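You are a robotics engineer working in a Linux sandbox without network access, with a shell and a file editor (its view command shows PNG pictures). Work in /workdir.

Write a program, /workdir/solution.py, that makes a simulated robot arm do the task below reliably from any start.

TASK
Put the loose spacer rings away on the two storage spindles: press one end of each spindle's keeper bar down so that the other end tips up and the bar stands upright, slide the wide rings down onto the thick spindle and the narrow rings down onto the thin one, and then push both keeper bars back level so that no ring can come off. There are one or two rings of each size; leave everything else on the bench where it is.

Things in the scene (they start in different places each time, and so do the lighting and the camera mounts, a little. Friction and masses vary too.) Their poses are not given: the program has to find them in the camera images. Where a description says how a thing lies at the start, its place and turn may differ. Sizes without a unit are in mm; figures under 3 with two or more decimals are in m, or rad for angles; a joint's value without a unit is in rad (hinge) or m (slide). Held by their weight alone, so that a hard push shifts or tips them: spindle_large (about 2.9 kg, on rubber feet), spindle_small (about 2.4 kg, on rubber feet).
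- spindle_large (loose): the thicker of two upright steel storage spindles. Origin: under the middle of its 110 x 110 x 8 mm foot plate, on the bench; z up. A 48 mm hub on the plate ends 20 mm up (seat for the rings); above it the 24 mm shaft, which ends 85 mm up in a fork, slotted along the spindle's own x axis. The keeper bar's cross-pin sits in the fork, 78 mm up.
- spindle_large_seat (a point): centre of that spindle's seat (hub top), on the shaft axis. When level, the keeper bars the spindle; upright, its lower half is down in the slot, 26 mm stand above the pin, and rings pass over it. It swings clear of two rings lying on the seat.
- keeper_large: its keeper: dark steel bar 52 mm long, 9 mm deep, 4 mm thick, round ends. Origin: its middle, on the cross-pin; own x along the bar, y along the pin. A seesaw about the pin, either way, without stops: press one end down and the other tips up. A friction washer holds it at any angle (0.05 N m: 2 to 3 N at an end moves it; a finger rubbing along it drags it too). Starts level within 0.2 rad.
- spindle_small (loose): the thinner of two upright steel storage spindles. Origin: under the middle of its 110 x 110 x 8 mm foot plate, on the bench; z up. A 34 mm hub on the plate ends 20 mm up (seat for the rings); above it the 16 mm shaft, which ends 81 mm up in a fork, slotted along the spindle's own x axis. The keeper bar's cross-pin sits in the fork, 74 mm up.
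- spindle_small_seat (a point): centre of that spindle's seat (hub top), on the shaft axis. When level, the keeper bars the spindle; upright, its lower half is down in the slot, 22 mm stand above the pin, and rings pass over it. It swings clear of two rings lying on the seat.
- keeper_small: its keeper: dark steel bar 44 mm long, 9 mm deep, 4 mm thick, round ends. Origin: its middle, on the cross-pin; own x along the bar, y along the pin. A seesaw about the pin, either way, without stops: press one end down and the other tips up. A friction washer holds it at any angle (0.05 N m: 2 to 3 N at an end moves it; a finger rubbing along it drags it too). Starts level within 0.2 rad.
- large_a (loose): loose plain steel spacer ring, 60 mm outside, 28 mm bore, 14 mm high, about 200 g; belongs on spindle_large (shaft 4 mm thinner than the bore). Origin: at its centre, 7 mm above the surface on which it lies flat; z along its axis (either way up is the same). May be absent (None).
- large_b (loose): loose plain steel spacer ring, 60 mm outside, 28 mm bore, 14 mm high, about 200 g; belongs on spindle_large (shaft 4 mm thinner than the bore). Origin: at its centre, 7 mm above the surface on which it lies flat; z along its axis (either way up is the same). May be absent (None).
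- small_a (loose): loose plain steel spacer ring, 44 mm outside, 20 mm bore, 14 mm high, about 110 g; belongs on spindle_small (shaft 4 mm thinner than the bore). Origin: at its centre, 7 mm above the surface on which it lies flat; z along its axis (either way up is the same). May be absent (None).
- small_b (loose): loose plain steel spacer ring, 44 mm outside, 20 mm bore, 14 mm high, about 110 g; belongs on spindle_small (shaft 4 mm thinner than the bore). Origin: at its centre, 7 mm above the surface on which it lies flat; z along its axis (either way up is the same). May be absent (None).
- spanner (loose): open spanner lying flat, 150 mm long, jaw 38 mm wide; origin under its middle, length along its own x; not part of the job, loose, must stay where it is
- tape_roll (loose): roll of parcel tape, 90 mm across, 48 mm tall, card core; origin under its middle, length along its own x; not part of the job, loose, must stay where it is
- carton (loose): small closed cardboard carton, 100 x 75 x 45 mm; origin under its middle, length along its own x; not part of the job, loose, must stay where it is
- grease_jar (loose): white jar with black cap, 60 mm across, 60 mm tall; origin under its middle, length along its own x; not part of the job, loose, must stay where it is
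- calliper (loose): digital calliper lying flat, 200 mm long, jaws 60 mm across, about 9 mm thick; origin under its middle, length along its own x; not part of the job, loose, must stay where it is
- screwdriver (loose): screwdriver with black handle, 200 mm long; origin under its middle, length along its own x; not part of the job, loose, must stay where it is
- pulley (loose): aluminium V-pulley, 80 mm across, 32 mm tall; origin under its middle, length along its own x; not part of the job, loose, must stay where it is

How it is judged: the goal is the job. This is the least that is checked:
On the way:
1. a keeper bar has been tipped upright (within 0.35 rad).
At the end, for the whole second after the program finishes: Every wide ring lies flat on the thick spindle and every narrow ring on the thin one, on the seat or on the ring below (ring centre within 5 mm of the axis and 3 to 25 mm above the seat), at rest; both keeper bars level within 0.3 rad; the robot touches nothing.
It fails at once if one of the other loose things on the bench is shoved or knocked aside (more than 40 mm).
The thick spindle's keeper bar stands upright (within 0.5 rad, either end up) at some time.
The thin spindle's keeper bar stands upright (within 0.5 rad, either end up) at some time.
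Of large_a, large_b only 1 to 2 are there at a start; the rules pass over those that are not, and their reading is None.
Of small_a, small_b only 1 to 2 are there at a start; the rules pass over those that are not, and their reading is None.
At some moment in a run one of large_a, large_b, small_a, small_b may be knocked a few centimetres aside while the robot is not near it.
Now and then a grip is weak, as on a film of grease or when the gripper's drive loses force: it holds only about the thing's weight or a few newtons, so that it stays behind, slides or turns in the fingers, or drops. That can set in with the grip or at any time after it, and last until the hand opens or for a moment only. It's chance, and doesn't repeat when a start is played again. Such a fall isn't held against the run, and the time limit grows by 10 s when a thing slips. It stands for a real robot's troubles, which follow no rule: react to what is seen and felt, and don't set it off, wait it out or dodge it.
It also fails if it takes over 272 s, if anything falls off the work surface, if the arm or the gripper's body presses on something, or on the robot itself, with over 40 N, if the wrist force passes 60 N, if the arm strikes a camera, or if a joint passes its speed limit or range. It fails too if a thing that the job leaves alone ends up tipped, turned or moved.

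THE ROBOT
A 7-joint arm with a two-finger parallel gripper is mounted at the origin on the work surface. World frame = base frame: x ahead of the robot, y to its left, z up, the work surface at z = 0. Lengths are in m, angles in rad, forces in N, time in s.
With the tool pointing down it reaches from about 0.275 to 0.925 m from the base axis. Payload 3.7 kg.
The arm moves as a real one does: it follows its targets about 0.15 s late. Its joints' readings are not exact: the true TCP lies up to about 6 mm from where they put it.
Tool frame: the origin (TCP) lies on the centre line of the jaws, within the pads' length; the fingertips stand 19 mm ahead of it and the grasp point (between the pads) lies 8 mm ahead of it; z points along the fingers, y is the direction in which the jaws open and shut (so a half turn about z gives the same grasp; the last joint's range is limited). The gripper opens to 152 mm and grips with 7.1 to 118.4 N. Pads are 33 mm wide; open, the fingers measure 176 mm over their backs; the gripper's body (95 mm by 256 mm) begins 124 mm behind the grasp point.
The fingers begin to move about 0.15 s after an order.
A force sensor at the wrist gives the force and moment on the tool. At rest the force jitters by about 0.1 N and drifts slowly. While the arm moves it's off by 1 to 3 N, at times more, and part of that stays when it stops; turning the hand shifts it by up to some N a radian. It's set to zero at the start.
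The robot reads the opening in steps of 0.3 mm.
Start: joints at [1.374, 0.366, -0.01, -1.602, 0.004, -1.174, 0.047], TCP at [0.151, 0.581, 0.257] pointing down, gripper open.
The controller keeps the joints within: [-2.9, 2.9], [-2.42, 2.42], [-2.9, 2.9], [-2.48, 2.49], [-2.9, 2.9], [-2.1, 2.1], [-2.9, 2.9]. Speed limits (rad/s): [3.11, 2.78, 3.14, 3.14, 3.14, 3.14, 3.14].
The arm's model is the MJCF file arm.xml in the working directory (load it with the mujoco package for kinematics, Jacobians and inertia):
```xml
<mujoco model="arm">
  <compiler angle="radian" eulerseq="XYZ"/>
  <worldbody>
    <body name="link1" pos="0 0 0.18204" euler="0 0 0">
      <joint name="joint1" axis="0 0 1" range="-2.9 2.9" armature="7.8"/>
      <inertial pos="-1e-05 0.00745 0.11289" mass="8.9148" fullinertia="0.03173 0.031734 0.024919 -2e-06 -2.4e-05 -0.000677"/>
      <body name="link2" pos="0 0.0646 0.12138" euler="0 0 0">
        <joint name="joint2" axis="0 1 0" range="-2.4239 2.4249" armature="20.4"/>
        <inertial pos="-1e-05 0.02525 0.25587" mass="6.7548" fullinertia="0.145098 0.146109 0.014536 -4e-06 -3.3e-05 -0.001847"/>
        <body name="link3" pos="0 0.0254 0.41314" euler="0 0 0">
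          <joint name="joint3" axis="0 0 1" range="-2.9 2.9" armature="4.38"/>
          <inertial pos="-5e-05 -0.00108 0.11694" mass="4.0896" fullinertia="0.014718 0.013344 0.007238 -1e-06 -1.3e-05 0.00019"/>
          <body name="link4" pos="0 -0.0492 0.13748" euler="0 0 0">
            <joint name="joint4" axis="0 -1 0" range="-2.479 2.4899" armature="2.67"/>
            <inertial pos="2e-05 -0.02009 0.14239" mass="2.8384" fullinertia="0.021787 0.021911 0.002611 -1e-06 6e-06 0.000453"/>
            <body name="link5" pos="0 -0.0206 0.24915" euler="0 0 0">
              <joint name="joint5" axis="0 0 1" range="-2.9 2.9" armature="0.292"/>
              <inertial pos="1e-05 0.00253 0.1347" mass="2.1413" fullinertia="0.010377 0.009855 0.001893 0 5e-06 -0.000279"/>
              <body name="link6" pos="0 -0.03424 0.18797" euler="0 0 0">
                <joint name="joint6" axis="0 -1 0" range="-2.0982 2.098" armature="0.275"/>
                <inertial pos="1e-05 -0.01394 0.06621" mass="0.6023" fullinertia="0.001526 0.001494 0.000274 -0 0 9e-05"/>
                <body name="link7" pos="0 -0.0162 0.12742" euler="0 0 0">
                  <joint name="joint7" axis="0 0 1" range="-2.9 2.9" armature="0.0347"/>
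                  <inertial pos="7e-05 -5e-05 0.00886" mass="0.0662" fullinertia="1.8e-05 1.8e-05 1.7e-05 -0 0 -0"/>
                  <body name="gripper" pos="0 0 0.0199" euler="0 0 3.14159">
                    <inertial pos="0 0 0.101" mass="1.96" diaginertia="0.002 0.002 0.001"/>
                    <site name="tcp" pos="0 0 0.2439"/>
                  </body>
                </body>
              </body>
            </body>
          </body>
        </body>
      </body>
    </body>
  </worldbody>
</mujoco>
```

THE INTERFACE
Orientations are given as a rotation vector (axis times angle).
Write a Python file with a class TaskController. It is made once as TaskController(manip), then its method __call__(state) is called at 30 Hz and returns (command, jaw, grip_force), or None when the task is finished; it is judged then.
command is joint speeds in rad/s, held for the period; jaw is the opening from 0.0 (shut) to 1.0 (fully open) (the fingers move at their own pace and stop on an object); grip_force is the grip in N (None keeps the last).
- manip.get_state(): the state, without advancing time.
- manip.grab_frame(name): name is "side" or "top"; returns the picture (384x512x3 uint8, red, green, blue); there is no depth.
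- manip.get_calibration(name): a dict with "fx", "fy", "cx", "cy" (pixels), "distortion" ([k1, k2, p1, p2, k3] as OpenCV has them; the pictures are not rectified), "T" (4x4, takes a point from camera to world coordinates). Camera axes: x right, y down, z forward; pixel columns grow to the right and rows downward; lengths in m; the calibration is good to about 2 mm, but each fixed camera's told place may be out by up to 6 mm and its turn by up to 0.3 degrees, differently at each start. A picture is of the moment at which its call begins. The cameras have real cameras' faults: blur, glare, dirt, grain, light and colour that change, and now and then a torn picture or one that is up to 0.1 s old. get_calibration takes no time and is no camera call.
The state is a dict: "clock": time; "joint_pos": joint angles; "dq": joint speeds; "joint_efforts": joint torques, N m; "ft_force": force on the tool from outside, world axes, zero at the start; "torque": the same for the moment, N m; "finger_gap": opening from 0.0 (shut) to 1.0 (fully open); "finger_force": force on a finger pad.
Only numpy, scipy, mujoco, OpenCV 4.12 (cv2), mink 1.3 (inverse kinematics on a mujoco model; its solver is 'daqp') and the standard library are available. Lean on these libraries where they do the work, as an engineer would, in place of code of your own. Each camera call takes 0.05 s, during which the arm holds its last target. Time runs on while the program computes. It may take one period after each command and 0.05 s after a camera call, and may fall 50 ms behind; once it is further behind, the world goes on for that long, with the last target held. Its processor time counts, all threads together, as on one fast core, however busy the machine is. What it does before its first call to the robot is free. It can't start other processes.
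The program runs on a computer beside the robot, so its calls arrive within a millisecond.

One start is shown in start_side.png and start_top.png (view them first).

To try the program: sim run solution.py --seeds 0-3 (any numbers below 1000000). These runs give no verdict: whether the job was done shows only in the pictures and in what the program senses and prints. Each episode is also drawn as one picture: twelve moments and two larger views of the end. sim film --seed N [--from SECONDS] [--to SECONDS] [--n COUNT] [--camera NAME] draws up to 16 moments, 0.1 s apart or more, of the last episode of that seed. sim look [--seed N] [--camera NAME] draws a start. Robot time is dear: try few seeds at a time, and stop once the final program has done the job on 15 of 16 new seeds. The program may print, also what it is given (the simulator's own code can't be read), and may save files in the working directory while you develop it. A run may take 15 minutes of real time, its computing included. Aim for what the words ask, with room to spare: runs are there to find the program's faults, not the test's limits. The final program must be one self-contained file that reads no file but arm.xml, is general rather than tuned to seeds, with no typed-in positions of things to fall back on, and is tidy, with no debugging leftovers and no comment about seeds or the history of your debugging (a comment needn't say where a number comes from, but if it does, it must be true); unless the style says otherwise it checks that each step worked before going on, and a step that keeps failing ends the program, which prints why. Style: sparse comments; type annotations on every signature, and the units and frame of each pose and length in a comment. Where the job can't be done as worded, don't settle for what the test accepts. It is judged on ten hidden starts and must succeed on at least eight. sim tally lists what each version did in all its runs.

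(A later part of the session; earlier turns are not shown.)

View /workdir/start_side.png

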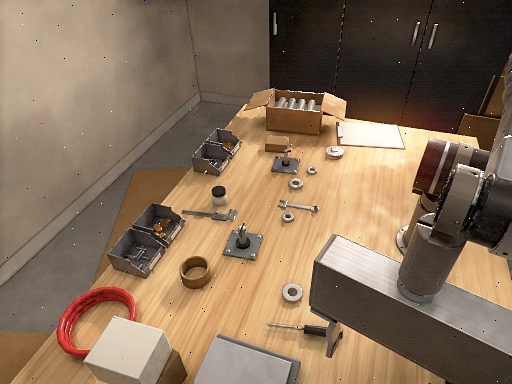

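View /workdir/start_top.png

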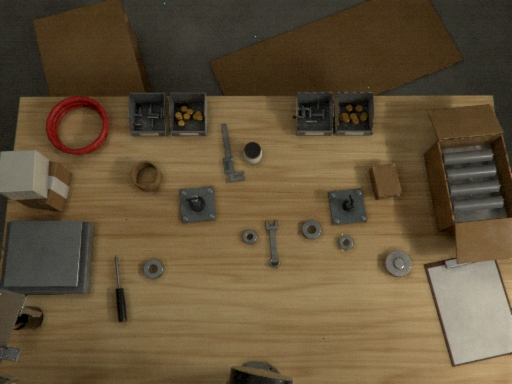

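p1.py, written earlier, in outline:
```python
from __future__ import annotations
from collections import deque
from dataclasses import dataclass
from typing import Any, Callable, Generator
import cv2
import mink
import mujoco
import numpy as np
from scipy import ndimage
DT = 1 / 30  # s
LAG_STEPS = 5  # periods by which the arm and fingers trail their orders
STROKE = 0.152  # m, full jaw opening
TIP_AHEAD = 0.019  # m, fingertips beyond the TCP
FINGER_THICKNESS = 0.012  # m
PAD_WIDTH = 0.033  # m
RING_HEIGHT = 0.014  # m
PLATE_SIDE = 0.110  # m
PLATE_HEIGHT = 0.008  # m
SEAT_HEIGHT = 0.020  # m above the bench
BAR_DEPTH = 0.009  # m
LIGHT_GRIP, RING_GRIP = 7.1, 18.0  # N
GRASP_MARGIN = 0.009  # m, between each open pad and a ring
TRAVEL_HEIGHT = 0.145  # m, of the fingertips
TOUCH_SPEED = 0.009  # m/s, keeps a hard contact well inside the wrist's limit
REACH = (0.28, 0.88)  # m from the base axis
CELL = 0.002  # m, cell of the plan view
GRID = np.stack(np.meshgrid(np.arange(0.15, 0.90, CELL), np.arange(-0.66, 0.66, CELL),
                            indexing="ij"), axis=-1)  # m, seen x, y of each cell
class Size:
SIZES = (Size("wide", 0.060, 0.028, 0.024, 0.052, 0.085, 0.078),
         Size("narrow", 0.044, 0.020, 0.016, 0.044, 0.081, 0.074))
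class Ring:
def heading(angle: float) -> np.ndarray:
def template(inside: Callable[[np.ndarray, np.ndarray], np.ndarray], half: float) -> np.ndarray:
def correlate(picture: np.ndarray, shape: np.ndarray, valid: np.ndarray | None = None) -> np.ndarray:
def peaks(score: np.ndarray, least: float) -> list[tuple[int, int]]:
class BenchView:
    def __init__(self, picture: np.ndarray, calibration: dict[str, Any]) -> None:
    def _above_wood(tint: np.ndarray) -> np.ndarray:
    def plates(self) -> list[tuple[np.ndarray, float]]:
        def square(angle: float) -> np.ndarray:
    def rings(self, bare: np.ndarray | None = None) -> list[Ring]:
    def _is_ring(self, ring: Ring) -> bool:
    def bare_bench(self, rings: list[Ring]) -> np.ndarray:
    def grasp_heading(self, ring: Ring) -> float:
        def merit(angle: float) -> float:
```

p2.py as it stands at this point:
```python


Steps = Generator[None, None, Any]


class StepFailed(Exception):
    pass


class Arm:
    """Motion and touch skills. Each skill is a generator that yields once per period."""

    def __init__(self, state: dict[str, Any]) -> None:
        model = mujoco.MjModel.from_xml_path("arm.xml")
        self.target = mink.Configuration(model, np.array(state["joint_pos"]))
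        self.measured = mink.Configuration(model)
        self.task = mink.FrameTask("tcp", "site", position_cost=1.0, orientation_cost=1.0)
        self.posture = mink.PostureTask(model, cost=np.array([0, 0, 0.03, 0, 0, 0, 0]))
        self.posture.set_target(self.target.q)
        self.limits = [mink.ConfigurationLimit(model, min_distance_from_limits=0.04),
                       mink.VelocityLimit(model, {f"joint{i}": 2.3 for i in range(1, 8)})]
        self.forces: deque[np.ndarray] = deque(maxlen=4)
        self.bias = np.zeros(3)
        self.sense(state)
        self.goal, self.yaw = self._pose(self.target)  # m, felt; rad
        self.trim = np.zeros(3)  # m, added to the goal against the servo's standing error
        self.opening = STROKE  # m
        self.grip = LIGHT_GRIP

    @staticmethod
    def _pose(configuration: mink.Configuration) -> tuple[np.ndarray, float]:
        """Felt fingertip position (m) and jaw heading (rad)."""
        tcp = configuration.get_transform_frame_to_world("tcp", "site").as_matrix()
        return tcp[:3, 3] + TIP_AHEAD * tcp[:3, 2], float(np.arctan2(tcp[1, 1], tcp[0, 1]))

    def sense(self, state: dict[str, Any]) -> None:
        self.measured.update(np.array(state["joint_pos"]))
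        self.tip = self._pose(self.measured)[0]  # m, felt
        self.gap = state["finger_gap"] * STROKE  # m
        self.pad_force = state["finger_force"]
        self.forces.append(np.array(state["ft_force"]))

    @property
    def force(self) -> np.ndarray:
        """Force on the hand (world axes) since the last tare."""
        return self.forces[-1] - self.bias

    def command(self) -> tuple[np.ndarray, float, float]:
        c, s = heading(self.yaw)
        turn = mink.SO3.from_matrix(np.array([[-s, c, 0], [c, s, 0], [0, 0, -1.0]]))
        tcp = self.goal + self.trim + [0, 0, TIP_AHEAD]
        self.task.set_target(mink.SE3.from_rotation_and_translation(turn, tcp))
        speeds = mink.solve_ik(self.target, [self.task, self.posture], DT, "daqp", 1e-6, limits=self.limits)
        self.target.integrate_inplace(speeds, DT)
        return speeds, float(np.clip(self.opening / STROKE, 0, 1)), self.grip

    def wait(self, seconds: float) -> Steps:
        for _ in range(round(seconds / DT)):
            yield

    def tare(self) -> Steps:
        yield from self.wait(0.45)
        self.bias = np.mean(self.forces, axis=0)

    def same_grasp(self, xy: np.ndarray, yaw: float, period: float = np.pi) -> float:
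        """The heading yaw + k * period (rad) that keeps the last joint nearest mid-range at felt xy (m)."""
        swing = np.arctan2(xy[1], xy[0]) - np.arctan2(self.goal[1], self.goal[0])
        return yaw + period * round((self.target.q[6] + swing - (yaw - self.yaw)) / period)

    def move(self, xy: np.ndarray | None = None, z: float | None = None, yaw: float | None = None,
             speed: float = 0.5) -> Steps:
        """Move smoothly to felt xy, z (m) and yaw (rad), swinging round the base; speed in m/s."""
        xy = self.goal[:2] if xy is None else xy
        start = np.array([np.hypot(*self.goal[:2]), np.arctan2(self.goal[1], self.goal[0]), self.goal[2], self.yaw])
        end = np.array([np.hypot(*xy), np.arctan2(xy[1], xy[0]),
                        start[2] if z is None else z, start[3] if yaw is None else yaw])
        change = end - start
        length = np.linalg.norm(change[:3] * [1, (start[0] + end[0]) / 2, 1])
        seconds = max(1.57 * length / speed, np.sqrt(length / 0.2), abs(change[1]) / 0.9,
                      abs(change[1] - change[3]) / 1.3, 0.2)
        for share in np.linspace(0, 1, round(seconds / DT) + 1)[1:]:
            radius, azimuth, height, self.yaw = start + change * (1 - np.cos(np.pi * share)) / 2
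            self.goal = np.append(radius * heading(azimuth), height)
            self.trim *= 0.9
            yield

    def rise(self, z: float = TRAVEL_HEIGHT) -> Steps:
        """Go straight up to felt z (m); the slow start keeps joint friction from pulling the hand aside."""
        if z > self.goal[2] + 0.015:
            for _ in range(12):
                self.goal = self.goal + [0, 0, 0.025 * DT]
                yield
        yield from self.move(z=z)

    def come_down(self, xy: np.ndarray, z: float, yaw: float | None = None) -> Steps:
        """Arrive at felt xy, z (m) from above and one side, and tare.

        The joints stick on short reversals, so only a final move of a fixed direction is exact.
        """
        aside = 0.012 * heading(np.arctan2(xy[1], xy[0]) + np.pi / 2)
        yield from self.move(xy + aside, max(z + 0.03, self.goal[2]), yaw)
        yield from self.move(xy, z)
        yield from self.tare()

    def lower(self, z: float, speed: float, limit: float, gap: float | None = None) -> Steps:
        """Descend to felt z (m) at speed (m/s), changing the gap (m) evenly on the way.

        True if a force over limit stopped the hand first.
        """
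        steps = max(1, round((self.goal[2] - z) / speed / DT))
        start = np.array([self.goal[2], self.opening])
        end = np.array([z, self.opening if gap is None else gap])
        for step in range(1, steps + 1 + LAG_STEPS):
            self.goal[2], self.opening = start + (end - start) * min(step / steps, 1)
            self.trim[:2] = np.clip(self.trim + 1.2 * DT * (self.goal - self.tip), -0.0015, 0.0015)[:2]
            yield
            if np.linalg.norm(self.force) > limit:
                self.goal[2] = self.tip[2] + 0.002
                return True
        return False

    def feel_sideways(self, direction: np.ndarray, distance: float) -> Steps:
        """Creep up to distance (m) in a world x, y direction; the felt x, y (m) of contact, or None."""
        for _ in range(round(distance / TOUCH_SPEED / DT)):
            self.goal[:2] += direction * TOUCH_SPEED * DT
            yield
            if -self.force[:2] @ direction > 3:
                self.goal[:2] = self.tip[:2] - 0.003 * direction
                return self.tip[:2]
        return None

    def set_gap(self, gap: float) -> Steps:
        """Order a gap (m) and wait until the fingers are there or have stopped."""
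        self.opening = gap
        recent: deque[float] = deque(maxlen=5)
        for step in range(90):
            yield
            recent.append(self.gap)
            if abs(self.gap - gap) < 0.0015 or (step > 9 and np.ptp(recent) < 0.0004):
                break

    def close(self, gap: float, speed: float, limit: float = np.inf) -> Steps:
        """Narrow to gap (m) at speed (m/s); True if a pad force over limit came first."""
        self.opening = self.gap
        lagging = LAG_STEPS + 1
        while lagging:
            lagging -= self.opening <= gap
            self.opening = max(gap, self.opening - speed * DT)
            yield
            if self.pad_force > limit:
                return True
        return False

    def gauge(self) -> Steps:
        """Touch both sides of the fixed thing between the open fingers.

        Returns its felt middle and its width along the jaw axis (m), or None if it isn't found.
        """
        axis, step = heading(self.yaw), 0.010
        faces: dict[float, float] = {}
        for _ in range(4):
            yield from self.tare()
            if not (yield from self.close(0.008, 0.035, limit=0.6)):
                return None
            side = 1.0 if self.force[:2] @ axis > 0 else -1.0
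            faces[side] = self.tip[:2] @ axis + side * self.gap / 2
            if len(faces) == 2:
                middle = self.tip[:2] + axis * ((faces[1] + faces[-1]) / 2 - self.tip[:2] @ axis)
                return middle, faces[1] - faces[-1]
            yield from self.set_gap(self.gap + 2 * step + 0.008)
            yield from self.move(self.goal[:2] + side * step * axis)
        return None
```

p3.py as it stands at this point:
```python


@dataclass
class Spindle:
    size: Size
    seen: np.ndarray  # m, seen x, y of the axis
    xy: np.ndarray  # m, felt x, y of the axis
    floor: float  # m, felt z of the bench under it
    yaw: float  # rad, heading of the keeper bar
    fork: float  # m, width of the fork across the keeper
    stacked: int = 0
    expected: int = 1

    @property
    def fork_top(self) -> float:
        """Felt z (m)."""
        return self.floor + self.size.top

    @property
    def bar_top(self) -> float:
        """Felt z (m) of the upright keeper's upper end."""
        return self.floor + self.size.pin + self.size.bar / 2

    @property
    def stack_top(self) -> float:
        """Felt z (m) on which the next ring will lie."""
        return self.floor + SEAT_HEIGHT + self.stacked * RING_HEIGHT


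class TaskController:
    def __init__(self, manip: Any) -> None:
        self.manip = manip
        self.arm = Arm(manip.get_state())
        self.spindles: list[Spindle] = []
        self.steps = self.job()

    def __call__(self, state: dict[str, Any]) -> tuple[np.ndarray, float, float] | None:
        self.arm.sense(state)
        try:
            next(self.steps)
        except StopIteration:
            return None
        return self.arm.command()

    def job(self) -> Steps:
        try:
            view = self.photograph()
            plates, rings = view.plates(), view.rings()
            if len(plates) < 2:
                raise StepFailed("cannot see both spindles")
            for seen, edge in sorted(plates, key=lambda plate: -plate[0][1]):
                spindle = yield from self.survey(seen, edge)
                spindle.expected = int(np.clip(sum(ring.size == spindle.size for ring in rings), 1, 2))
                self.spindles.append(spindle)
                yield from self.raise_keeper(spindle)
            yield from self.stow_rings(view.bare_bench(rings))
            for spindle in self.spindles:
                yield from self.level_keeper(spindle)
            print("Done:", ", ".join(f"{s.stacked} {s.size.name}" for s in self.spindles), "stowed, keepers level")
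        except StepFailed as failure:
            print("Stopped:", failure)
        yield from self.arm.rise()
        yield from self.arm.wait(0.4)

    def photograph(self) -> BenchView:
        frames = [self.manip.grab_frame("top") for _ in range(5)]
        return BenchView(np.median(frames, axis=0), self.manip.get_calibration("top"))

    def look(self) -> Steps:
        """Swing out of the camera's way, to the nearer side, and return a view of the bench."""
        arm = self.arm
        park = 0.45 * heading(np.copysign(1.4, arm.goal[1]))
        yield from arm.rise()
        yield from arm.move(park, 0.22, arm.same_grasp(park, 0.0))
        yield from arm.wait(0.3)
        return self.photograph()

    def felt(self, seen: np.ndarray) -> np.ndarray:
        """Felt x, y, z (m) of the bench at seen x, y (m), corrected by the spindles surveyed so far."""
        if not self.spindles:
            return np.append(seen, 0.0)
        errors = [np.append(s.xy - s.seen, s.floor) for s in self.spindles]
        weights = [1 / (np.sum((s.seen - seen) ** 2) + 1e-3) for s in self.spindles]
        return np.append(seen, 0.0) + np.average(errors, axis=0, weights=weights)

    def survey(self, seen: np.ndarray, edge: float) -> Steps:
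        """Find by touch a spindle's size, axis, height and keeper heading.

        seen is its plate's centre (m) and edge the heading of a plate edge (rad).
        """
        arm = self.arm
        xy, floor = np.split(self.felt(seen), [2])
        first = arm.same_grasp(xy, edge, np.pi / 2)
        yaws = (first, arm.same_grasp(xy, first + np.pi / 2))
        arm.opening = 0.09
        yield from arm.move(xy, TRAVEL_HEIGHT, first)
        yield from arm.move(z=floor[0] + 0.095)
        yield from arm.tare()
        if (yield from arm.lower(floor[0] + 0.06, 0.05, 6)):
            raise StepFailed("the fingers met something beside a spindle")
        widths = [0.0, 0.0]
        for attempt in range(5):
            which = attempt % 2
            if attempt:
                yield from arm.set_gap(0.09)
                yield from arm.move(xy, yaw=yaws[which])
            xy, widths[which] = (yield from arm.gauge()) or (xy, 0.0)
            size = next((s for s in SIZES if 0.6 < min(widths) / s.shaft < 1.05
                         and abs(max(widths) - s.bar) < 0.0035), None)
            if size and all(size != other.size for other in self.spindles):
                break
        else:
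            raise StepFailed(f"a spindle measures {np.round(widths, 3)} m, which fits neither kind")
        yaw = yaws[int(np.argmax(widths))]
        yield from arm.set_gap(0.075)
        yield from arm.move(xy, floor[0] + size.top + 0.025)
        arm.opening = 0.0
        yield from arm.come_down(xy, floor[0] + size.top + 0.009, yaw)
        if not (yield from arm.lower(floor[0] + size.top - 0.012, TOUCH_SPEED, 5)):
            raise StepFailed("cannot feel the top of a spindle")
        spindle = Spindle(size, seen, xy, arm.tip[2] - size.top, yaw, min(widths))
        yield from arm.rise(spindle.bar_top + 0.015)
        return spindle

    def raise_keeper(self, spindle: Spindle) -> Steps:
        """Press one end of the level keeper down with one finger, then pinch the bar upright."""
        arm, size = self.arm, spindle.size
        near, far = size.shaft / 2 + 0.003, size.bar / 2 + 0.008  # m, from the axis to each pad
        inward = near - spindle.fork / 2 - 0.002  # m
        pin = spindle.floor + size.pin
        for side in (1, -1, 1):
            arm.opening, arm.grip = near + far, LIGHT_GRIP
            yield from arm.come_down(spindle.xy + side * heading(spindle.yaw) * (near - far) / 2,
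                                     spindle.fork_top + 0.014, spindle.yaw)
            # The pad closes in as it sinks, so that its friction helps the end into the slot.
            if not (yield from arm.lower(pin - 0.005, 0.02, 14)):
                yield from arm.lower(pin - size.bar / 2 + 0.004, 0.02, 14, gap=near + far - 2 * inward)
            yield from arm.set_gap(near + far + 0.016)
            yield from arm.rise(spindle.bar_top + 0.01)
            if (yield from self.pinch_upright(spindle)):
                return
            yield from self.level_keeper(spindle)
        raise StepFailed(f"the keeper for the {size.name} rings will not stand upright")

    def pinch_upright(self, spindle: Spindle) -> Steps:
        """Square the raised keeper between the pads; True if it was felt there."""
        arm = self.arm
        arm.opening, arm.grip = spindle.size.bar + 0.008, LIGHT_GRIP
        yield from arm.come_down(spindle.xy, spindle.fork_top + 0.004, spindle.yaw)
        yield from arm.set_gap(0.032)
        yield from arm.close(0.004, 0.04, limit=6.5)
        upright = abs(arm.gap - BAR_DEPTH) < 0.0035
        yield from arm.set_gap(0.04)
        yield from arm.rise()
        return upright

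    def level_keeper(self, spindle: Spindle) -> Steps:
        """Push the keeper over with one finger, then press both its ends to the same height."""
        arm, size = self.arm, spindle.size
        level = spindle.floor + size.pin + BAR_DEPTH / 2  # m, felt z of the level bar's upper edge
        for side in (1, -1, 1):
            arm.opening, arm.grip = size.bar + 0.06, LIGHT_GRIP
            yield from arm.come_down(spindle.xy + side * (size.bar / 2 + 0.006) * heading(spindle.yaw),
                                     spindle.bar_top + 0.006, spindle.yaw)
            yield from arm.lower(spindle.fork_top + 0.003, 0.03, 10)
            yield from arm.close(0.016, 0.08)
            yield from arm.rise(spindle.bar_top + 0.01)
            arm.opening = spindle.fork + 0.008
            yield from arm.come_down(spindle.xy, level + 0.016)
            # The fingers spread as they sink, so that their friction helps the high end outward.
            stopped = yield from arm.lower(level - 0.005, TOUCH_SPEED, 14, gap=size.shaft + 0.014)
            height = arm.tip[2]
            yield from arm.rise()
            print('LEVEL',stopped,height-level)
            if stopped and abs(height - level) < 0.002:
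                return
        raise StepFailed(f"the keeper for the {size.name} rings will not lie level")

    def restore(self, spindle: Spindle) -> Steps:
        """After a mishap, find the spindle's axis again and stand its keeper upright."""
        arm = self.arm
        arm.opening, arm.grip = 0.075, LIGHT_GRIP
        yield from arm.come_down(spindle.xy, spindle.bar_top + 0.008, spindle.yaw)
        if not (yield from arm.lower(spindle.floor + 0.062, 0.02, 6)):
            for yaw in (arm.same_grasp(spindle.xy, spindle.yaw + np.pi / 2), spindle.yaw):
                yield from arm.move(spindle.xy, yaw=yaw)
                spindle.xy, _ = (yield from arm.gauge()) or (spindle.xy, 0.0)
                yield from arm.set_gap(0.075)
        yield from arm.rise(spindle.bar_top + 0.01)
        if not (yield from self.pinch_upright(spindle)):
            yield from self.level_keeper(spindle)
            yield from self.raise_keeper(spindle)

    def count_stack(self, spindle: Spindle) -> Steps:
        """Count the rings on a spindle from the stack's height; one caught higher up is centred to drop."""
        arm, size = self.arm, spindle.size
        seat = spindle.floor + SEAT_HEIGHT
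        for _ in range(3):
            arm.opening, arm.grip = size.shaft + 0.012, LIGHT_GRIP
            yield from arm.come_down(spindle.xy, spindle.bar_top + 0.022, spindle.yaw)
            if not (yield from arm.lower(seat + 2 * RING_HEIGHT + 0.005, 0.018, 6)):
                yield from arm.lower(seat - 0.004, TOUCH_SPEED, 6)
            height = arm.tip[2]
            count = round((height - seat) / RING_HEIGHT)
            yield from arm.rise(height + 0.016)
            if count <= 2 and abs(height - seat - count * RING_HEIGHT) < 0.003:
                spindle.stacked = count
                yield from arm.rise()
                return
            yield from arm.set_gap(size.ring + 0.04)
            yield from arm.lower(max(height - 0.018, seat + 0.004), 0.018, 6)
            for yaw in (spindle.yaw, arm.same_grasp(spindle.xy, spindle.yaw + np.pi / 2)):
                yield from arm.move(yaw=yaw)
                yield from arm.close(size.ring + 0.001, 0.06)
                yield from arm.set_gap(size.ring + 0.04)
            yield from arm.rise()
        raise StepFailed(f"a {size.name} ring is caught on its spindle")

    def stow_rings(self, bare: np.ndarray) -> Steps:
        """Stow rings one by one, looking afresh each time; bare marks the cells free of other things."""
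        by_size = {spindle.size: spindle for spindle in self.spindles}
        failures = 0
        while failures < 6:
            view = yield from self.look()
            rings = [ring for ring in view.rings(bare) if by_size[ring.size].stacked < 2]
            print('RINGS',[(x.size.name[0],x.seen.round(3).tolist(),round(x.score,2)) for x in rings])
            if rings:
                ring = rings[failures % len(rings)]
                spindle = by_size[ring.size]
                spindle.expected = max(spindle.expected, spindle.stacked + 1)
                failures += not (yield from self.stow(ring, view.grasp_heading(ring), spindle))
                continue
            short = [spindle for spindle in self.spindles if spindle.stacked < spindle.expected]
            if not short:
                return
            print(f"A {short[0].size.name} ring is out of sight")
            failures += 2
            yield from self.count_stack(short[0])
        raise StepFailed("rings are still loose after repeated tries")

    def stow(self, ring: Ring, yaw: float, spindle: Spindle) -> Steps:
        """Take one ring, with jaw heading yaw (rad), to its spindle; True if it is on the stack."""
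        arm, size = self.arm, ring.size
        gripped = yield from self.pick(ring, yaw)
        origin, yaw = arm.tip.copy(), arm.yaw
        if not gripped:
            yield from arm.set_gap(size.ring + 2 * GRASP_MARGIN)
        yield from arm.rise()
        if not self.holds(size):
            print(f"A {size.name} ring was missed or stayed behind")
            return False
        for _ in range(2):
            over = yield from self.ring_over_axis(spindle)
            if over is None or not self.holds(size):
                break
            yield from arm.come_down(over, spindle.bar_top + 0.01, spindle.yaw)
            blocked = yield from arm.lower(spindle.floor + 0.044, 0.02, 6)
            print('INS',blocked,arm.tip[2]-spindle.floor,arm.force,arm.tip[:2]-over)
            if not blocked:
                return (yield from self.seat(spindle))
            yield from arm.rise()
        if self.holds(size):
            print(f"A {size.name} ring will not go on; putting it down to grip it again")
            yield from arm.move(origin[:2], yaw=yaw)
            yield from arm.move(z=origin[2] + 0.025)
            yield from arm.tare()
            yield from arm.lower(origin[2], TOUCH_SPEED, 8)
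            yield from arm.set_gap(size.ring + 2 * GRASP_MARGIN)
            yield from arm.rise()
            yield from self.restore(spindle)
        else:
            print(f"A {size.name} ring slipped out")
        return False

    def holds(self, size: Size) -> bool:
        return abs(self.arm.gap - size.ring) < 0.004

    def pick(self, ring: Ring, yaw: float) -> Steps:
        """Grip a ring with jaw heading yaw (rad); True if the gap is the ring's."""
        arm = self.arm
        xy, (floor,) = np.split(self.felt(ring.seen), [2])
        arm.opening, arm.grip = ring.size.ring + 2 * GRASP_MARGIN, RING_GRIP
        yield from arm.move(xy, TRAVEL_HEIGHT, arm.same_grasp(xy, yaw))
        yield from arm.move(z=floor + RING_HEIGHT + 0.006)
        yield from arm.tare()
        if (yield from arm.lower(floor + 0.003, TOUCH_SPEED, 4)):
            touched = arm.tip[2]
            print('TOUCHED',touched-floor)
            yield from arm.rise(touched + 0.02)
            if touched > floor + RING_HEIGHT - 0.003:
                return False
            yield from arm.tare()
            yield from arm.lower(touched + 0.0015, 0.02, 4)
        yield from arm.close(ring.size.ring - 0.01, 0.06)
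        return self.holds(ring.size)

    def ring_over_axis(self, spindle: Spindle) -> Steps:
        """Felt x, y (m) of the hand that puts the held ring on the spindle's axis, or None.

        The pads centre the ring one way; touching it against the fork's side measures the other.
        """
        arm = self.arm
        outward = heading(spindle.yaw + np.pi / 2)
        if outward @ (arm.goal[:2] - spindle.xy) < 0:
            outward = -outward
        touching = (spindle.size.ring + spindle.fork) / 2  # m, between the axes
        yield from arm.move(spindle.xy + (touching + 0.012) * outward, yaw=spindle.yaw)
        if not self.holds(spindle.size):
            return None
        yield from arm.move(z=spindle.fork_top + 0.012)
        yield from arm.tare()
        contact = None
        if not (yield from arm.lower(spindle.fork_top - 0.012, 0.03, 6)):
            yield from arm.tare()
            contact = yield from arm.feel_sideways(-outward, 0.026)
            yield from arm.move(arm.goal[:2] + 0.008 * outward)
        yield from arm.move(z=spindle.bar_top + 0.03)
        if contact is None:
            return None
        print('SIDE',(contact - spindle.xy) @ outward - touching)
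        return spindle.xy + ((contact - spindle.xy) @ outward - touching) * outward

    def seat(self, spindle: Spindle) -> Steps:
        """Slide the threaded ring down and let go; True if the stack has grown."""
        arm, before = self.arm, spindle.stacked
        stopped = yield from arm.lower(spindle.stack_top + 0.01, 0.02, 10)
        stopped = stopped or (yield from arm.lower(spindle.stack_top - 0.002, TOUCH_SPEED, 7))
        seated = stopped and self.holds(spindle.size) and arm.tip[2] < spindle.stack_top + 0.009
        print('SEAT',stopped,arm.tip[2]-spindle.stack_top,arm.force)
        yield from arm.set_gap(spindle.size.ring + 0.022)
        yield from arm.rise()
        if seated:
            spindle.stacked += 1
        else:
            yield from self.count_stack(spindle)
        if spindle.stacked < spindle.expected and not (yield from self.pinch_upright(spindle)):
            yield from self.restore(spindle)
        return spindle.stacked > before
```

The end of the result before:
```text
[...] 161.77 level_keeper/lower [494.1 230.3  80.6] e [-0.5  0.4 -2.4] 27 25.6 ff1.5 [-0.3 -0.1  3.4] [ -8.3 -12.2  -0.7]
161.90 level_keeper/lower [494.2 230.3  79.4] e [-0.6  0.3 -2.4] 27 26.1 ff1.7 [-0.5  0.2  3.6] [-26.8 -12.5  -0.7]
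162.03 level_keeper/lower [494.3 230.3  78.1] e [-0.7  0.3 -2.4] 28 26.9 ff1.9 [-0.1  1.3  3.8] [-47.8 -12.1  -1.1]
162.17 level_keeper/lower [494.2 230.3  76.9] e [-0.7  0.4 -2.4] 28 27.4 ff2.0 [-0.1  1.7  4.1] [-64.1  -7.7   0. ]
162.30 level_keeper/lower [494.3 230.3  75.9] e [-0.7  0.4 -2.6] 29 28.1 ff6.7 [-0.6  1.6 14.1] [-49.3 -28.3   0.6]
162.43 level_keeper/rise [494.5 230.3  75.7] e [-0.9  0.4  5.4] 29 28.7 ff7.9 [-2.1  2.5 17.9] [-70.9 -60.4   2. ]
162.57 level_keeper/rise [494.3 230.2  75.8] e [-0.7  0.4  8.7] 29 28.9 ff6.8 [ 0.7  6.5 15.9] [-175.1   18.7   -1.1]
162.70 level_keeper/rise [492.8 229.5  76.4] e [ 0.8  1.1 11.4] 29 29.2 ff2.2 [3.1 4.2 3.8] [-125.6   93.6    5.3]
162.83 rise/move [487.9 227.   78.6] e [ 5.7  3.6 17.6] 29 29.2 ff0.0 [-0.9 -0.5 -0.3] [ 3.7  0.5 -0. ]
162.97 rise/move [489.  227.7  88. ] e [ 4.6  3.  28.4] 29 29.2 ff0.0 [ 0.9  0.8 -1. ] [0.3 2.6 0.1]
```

```bash
cd /workdir; python - <<'E'
s=open('p2.py').read()
s=s.replace('''            side = 1.0 if self.force[:2] @ axis > 0 else -1.0
            faces[side] = self.tip[:2] @ axis + side * self.gap / 2
''','''            centre, gap = self.tip[:2] @ axis, self.gap
            self.opening = gap + 2 * step + 0.008
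            # The wrist shows which finger touched only after the pad does.
            yield from self.wait(3 * DT)
            side = 1.0 if (np.mean(self.forces, axis=0) - self.bias)[:2] @ axis > 0 else -1.0
            faces[side] = centre + side * gap / 2
''').replace("yield from self.set_gap(self.gap + 2 * step + 0.008)","yield from self.wait(0.2)")
open('p2.py','w').write(s)
s=open('p3.py').read()
s=s.replace("touching = (spindle.size.ring + spindle.fork) / 2","touching = (arm.gap + spindle.fork) / 2")
open('p3.py','w').write(s)
E
cat > e3.py <<'E'

_B=TaskController
class TaskController(_B):
    def job(s):
        a=s.arm
        v=s.photograph(); rings=v.rings(); bare=v.bare_bench(rings)
        for p,ang in v.plates():
            s.spindles.append((yield from s.survey(p,ang)))
        n=0
        v=yield from s.look()
        for r in v.rings(bare):
            sp=[x for x in s.spindles if x.size==r.size][0]
            yield from s.pick(r,v.grasp_heading(r))
            yield from a.rise()
            if s.holds(r.size):
                out=heading(sp.yaw+np.pi/2)*(1 if getattr(sp,'n',0) else -1); sp.n=1
                yield from a.move(sp.xy+out*((r.size.ring+sp.fork)/2+.005),yaw=sp.yaw)
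                yield from a.move(z=.07); yield from a.wait(.5)
                yield from a.set_gap(r.size.ring+.004); yield from a.wait(.5)
            w=yield from s.look()
            print([(x.size.name[0],x.seen.round(3).tolist(),round(x.score,2)) for x in w.rings(bare)])
        cv2.imwrite(f'd/side{s.id}.png',s.manip.grab_frame('side')[...,::-1])
E
cat p1.py p2.py p3.py dev.py e3.py > exp.py; time sim run exp.py --seeds 7,11
```

```text
seed 7: ran (101.02 s, 1.07 s of it while the program computed)
  peaks (forces smoothed over 0.04 s; joint_speed as a share of its limit): {'wrist_N': 20.04, 'joint_speed': 0.64}
  printed:
    id 194466
      [9.1] gauge (array([0.6428, 0.2209]), np.float64(0.010961851856349292))
      [14.5] gauge (array([0.6415, 0.2176]), np.float64(0.04306123481459223))
      [18.6] survey ('narrow', array([0.6415, 0.2176]), array([-0.0059,  0.0005]), np.float64(-0.0023), np.float64(-2.13))
      [26.3] gauge (array([ 0.6411, -0.2316]), np.float64(0.0165443947178599))
      [31.4] gauge (array([ 0.64  , -0.2292]), np.float64(0.051165588342133805))
      [35.2] survey ('wide', array([ 0.64  , -0.2292]), array([-0.0062,  0.0034]), np.float64(-0.0023), np.float64(-0.86))
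      [38.2] look
      [45.6] pick True
      [53.6] look
    [('w', [0.512, -0.412], 0.94), ('n', [0.426, 0.058], 0.94), ('w', [0.438, -0.115], 0.91)]
      [61.7] pick True
      [69.4] look
    [('n', [0.426, 0.058], 0.94), ('w', [0.583, -0.289], 0.9), ('w', [0.438, -0.115], 0.88)]
      [76.0] pick True
      [84.2] look
    [('w', [0.438, -0.115], 0.92), ('w', [0.583, -0.289], 0.91)]
      [91.0] pick True
      [99.3] look
    [('w', [0.583, -0.289], 0.91), ('w', [0.711, -0.178], 0.87)]
seed 11: ran (97.92 s, 1.17 s of it while the program computed)
  peaks (forces smoothed over 0.04 s; joint_speed as a share of its limit): {'wrist_N': 20.54, 'joint_speed': 0.65}
  printed:
    id 203221
      [8.6] gauge (array([0.5911, 0.2263]), np.float64(0.016585527777401132))
      [13.7] gauge (array([0.5935, 0.2276]), np.float64(0.051153253315833314))
      [17.8] survey ('wide', array([0.5935, 0.2276]), array([ 0.0044, -0.0007]), np.float64(-0.0021), np.float64(-2.54))
      [25.8] gauge (array([ 0.6552, -0.2051]), np.float64(0.011125477074833856))
      [30.9] gauge (array([ 0.6555, -0.2056]), np.float64(0.04298628212418465))
      [34.8] survey ('narrow', array([ 0.6555, -0.2056]), array([0.0038, 0.0007]), np.float64(-0.0024), np.float64(-2.74))
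      [38.0] look
      [45.6] pick True
      [53.5] look
    [('w', [0.539, 0.302], 0.95), ('n', [0.442, 0.022], 0.92), ('n', [0.599, -0.292], 0.9), ('w', [0.495, -0.126], 0.83)]
      [59.9] pick True
      [68.2] look
    [('w', [0.539, 0.302], 0.95), ('n', [0.599, -0.292], 0.9), ('n', [0.634, -0.147], 0.84), ('w', [0.494, -0.125], 0.83)]
      [74.4] pick True
      [82.3] look
    [('w', [0.539, 0.302], 0.96), ('w', [0.494, -0.125], 0.83), ('n', [0.634, -0.147], 0.82)]
      [88.5] pick True
      [96.2] look
    [('w', [0.539, 0.302], 0.95), ('w', [0.637, 0.165], 0.91), ('n', [0.634, -0.147], 0.83)]
seed 7 drawn, picture: /workdir/pics/film_22_7.png
seed 11 drawn, picture: /workdir/pics/film_22_11.png
2 run

real	3m39.521s
user	0m0.045s
sys	0m0.027s
```

```bash
cd /workdir; cat > vv.py <<'E'
import pickle,cv2,numpy as np,sys
o=[]
for k in sys.argv[1:]:
    V=pickle.load(open(f'd/views{k}.pkl','rb'))
    a=np.hstack([cv2.resize(V[i][130:340,100:560][::-1,::-1],None,fx=2,fy=2,interpolation=cv2.INTER_CUBIC) for i in (1,-1)])[...,::-1]
    o.append(a)
o.append(np.hstack([cv2.resize(cv2.imread(f'd/side{k}.png')[130:290,160:390],None,fx=4,fy=4,interpolation=cv2.INTER_CUBIC) for k in sys.argv[1:]]))
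cv2.imwrite('o.png',np.vstack(o))
E
python vv.py 194466 203221
```

View /workdir/o.png

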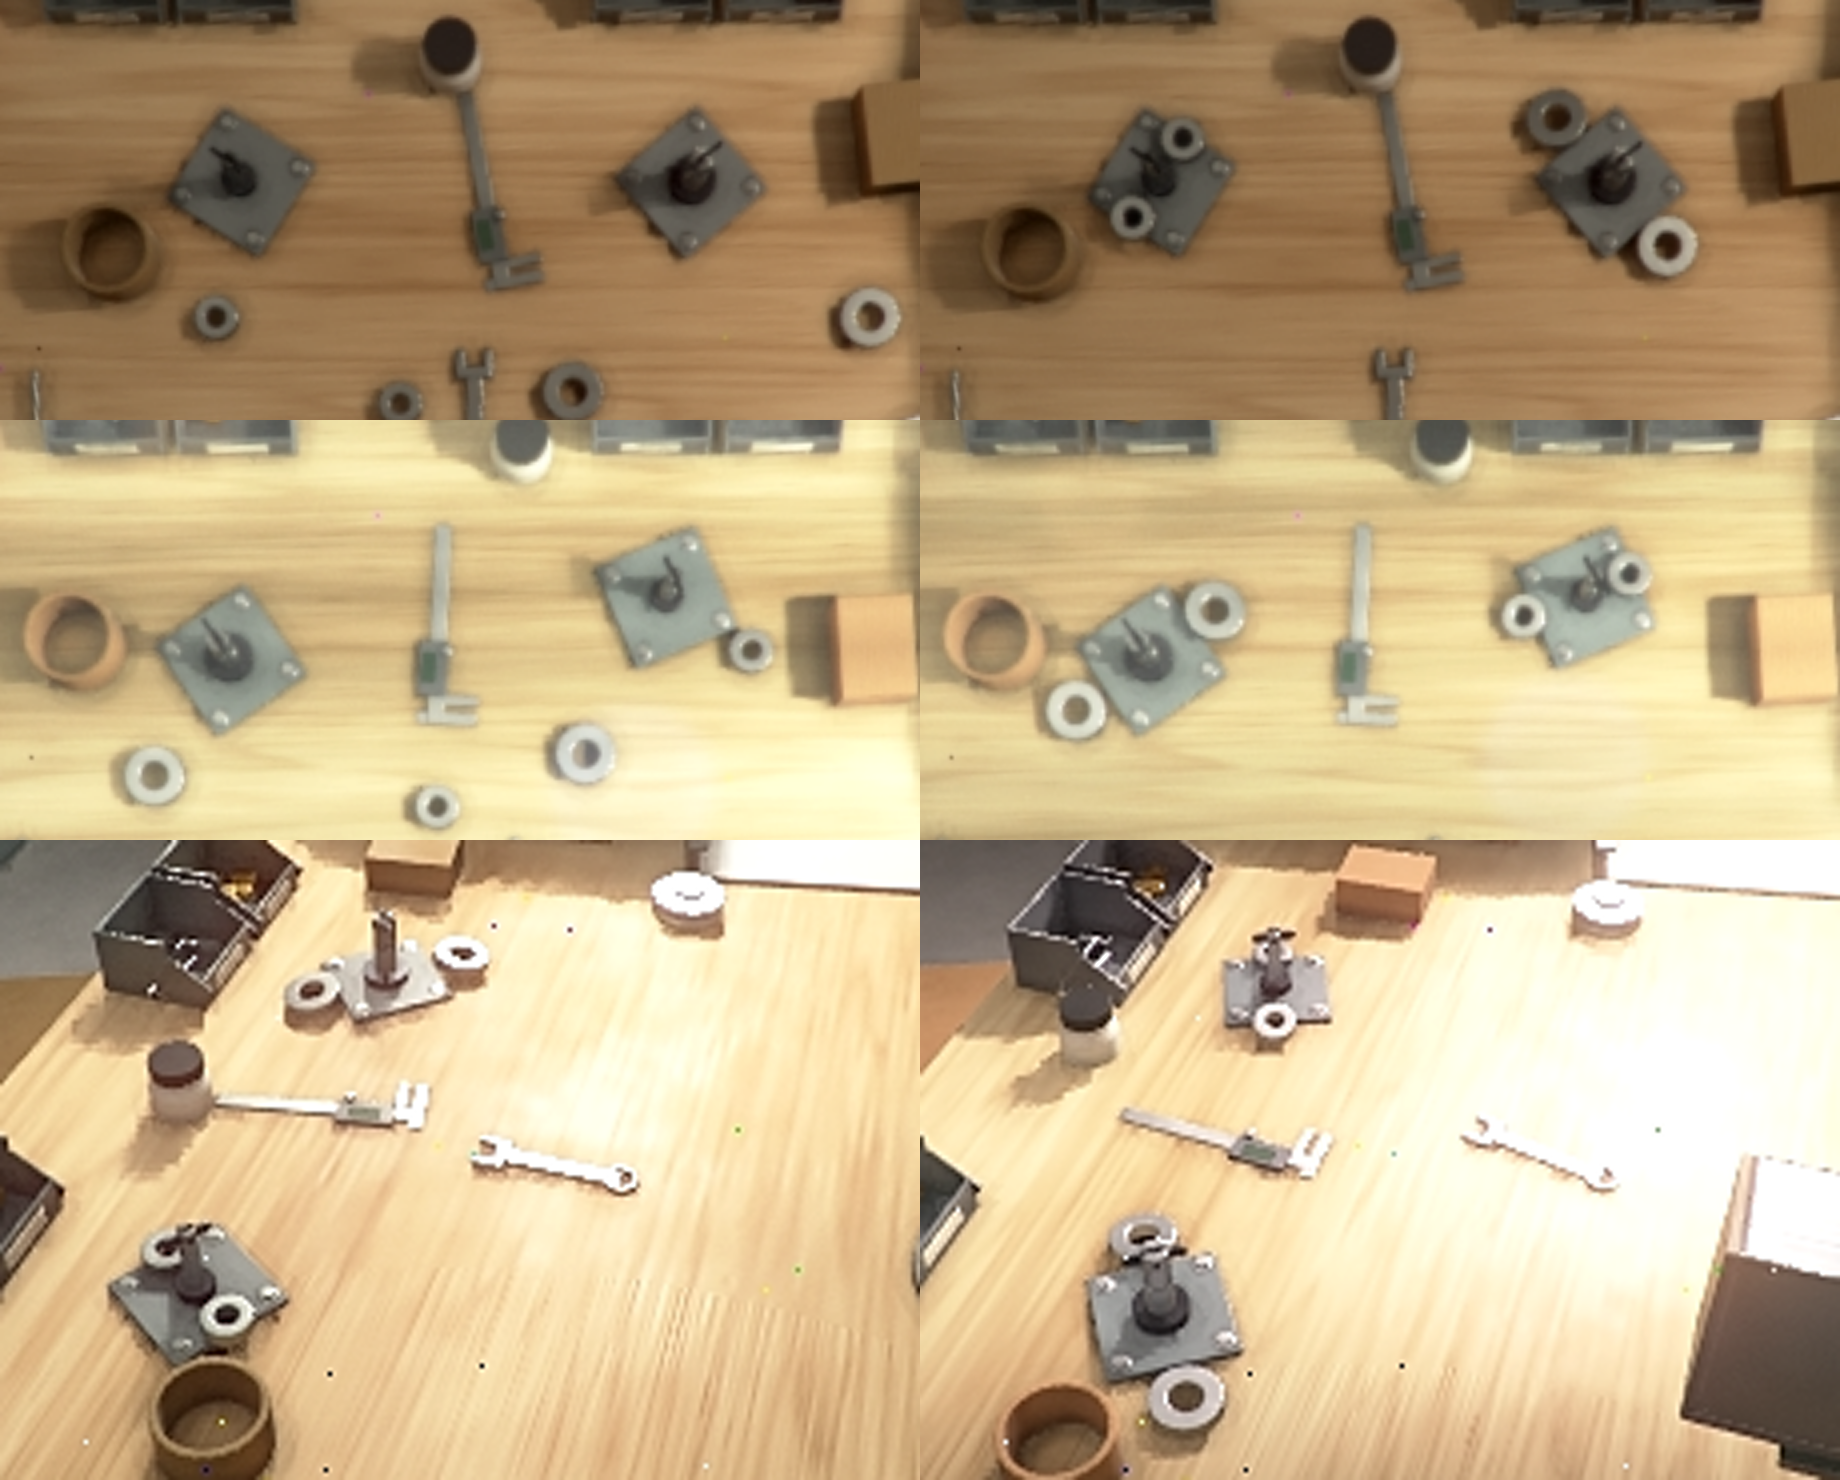

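```bash
cd /workdir; cat > t3.py <<'E'
from p1 import *
import pickle
def mk(p):
    v=BenchView.__new__(BenchView); v.plan=p.astype(np.float32)
    red, green, blue = cv2.split(np.log(v.plan + 8))
    v.steel = v._above_wood(blue - 0.7 * red - 0.3 * green); v.card = v._above_wood(red - green); v.light=(red+green+blue)/3; v.blue=blue
    return v
for k in (194466,203221,195371,206638):
    V=[mk(p) for p in pickle.load(open(f'd/views{k}.pkl','rb'))]
    v0=V[0];P=[p for p,a in v0.plates()];bare=v0.bare_bench(v0.rings())
    for v in V[1:][-3:]:
        out=[]
        d=v.blue-v0.blue; d-=cv2.GaussianBlur(d,(0,0),15)
        for size in SIZES:
            shape = template(lambda x, y: (np.hypot(x, y) < size.ring / 2-.001) & (np.hypot(x, y) > size.bore / 2+.001), size.ring / 2 + 0.002)
            for nm,im in (('L',v.blue),('D',d)):
              sc=correlate(im,shape,np.ones_like(bare))
              for c in peaks(sc,.5):
                dist=min(np.linalg.norm(GRID[c]-p) for p in P)
                D=np.linalg.norm(GRID-GRID[c],axis=-1)<size.ring/2+.002
                if d[D].std()>.04 and not bare[D].all(): out.append((round(float(sc[c]),2),nm,size.name[0],round(dist*1e3),round(float(d[D].std()),2)))
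        print(k,sorted(out)[::-1][:9])
E
python t3.py
```

```text
194466 [(0.78, 'D', 'w', 85, 0.64), (0.77, 'L', 'n', 46, 0.66), (0.76, 'L', 'w', 85, 0.64), (0.72, 'D', 'n', 46, 0.66)]
194466 [(0.78, 'D', 'w', 85, 0.64), (0.76, 'L', 'w', 85, 0.64), (0.76, 'L', 'n', 46, 0.68), (0.72, 'D', 'n', 48, 0.45), (0.71, 'D', 'n', 46, 0.68), (0.7, 'L', 'n', 48, 0.45)]
194466 [(0.78, 'D', 'w', 85, 0.65), (0.76, 'L', 'w', 85, 0.65), (0.76, 'L', 'n', 46, 0.68), (0.72, 'D', 'n', 48, 0.45), (0.71, 'D', 'n', 46, 0.68), (0.7, 'L', 'n', 48, 0.45)]
203221 [(0.88, 'L', 'w', 89, 0.26), (0.87, 'D', 'w', 89, 0.26), (0.78, 'D', 'n', 63, 0.28), (0.77, 'L', 'n', 63, 0.28)]
203221 [(0.87, 'D', 'w', 89, 0.26), (0.77, 'L', 'n', 63, 0.28), (0.77, 'D', 'n', 63, 0.28), (0.75, 'L', 'n', 51, 0.26), (0.7, 'D', 'n', 51, 0.26)]
203221 [(0.9, 'D', 'w', 89, 0.25), (0.86, 'D', 'w', 81, 0.26), (0.83, 'L', 'w', 81, 0.26), (0.79, 'L', 'n', 63, 0.27), (0.79, 'D', 'n', 63, 0.26), (0.73, 'L', 'n', 51, 0.26), (0.68, 'D', 'n', 51, 0.26)]
195371 [(0.77, 'L', 'n', 82, 0.22), (0.65, 'D', 'n', 82, 0.22), (0.64, 'D', 'n', 6, 0.28)]
195371 [(0.76, 'L', 'n', 82, 0.23), (0.68, 'D', 'n', 6, 0.26), (0.65, 'D', 'n', 82, 0.23), (0.63, 'D', 'w', 7, 0.32), (0.62, 'L', 'w', 7, 0.32)]
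195371 [(0.63, 'D', 'w', 7, 0.32), (0.62, 'L', 'w', 7, 0.32), (0.6, 'D', 'n', 8, 0.28)]
206638 []
206638 []
206638 [(0.72, 'D', 'w', 8, 0.46), (0.53, 'L', 'w', 11, 0.47)]
```

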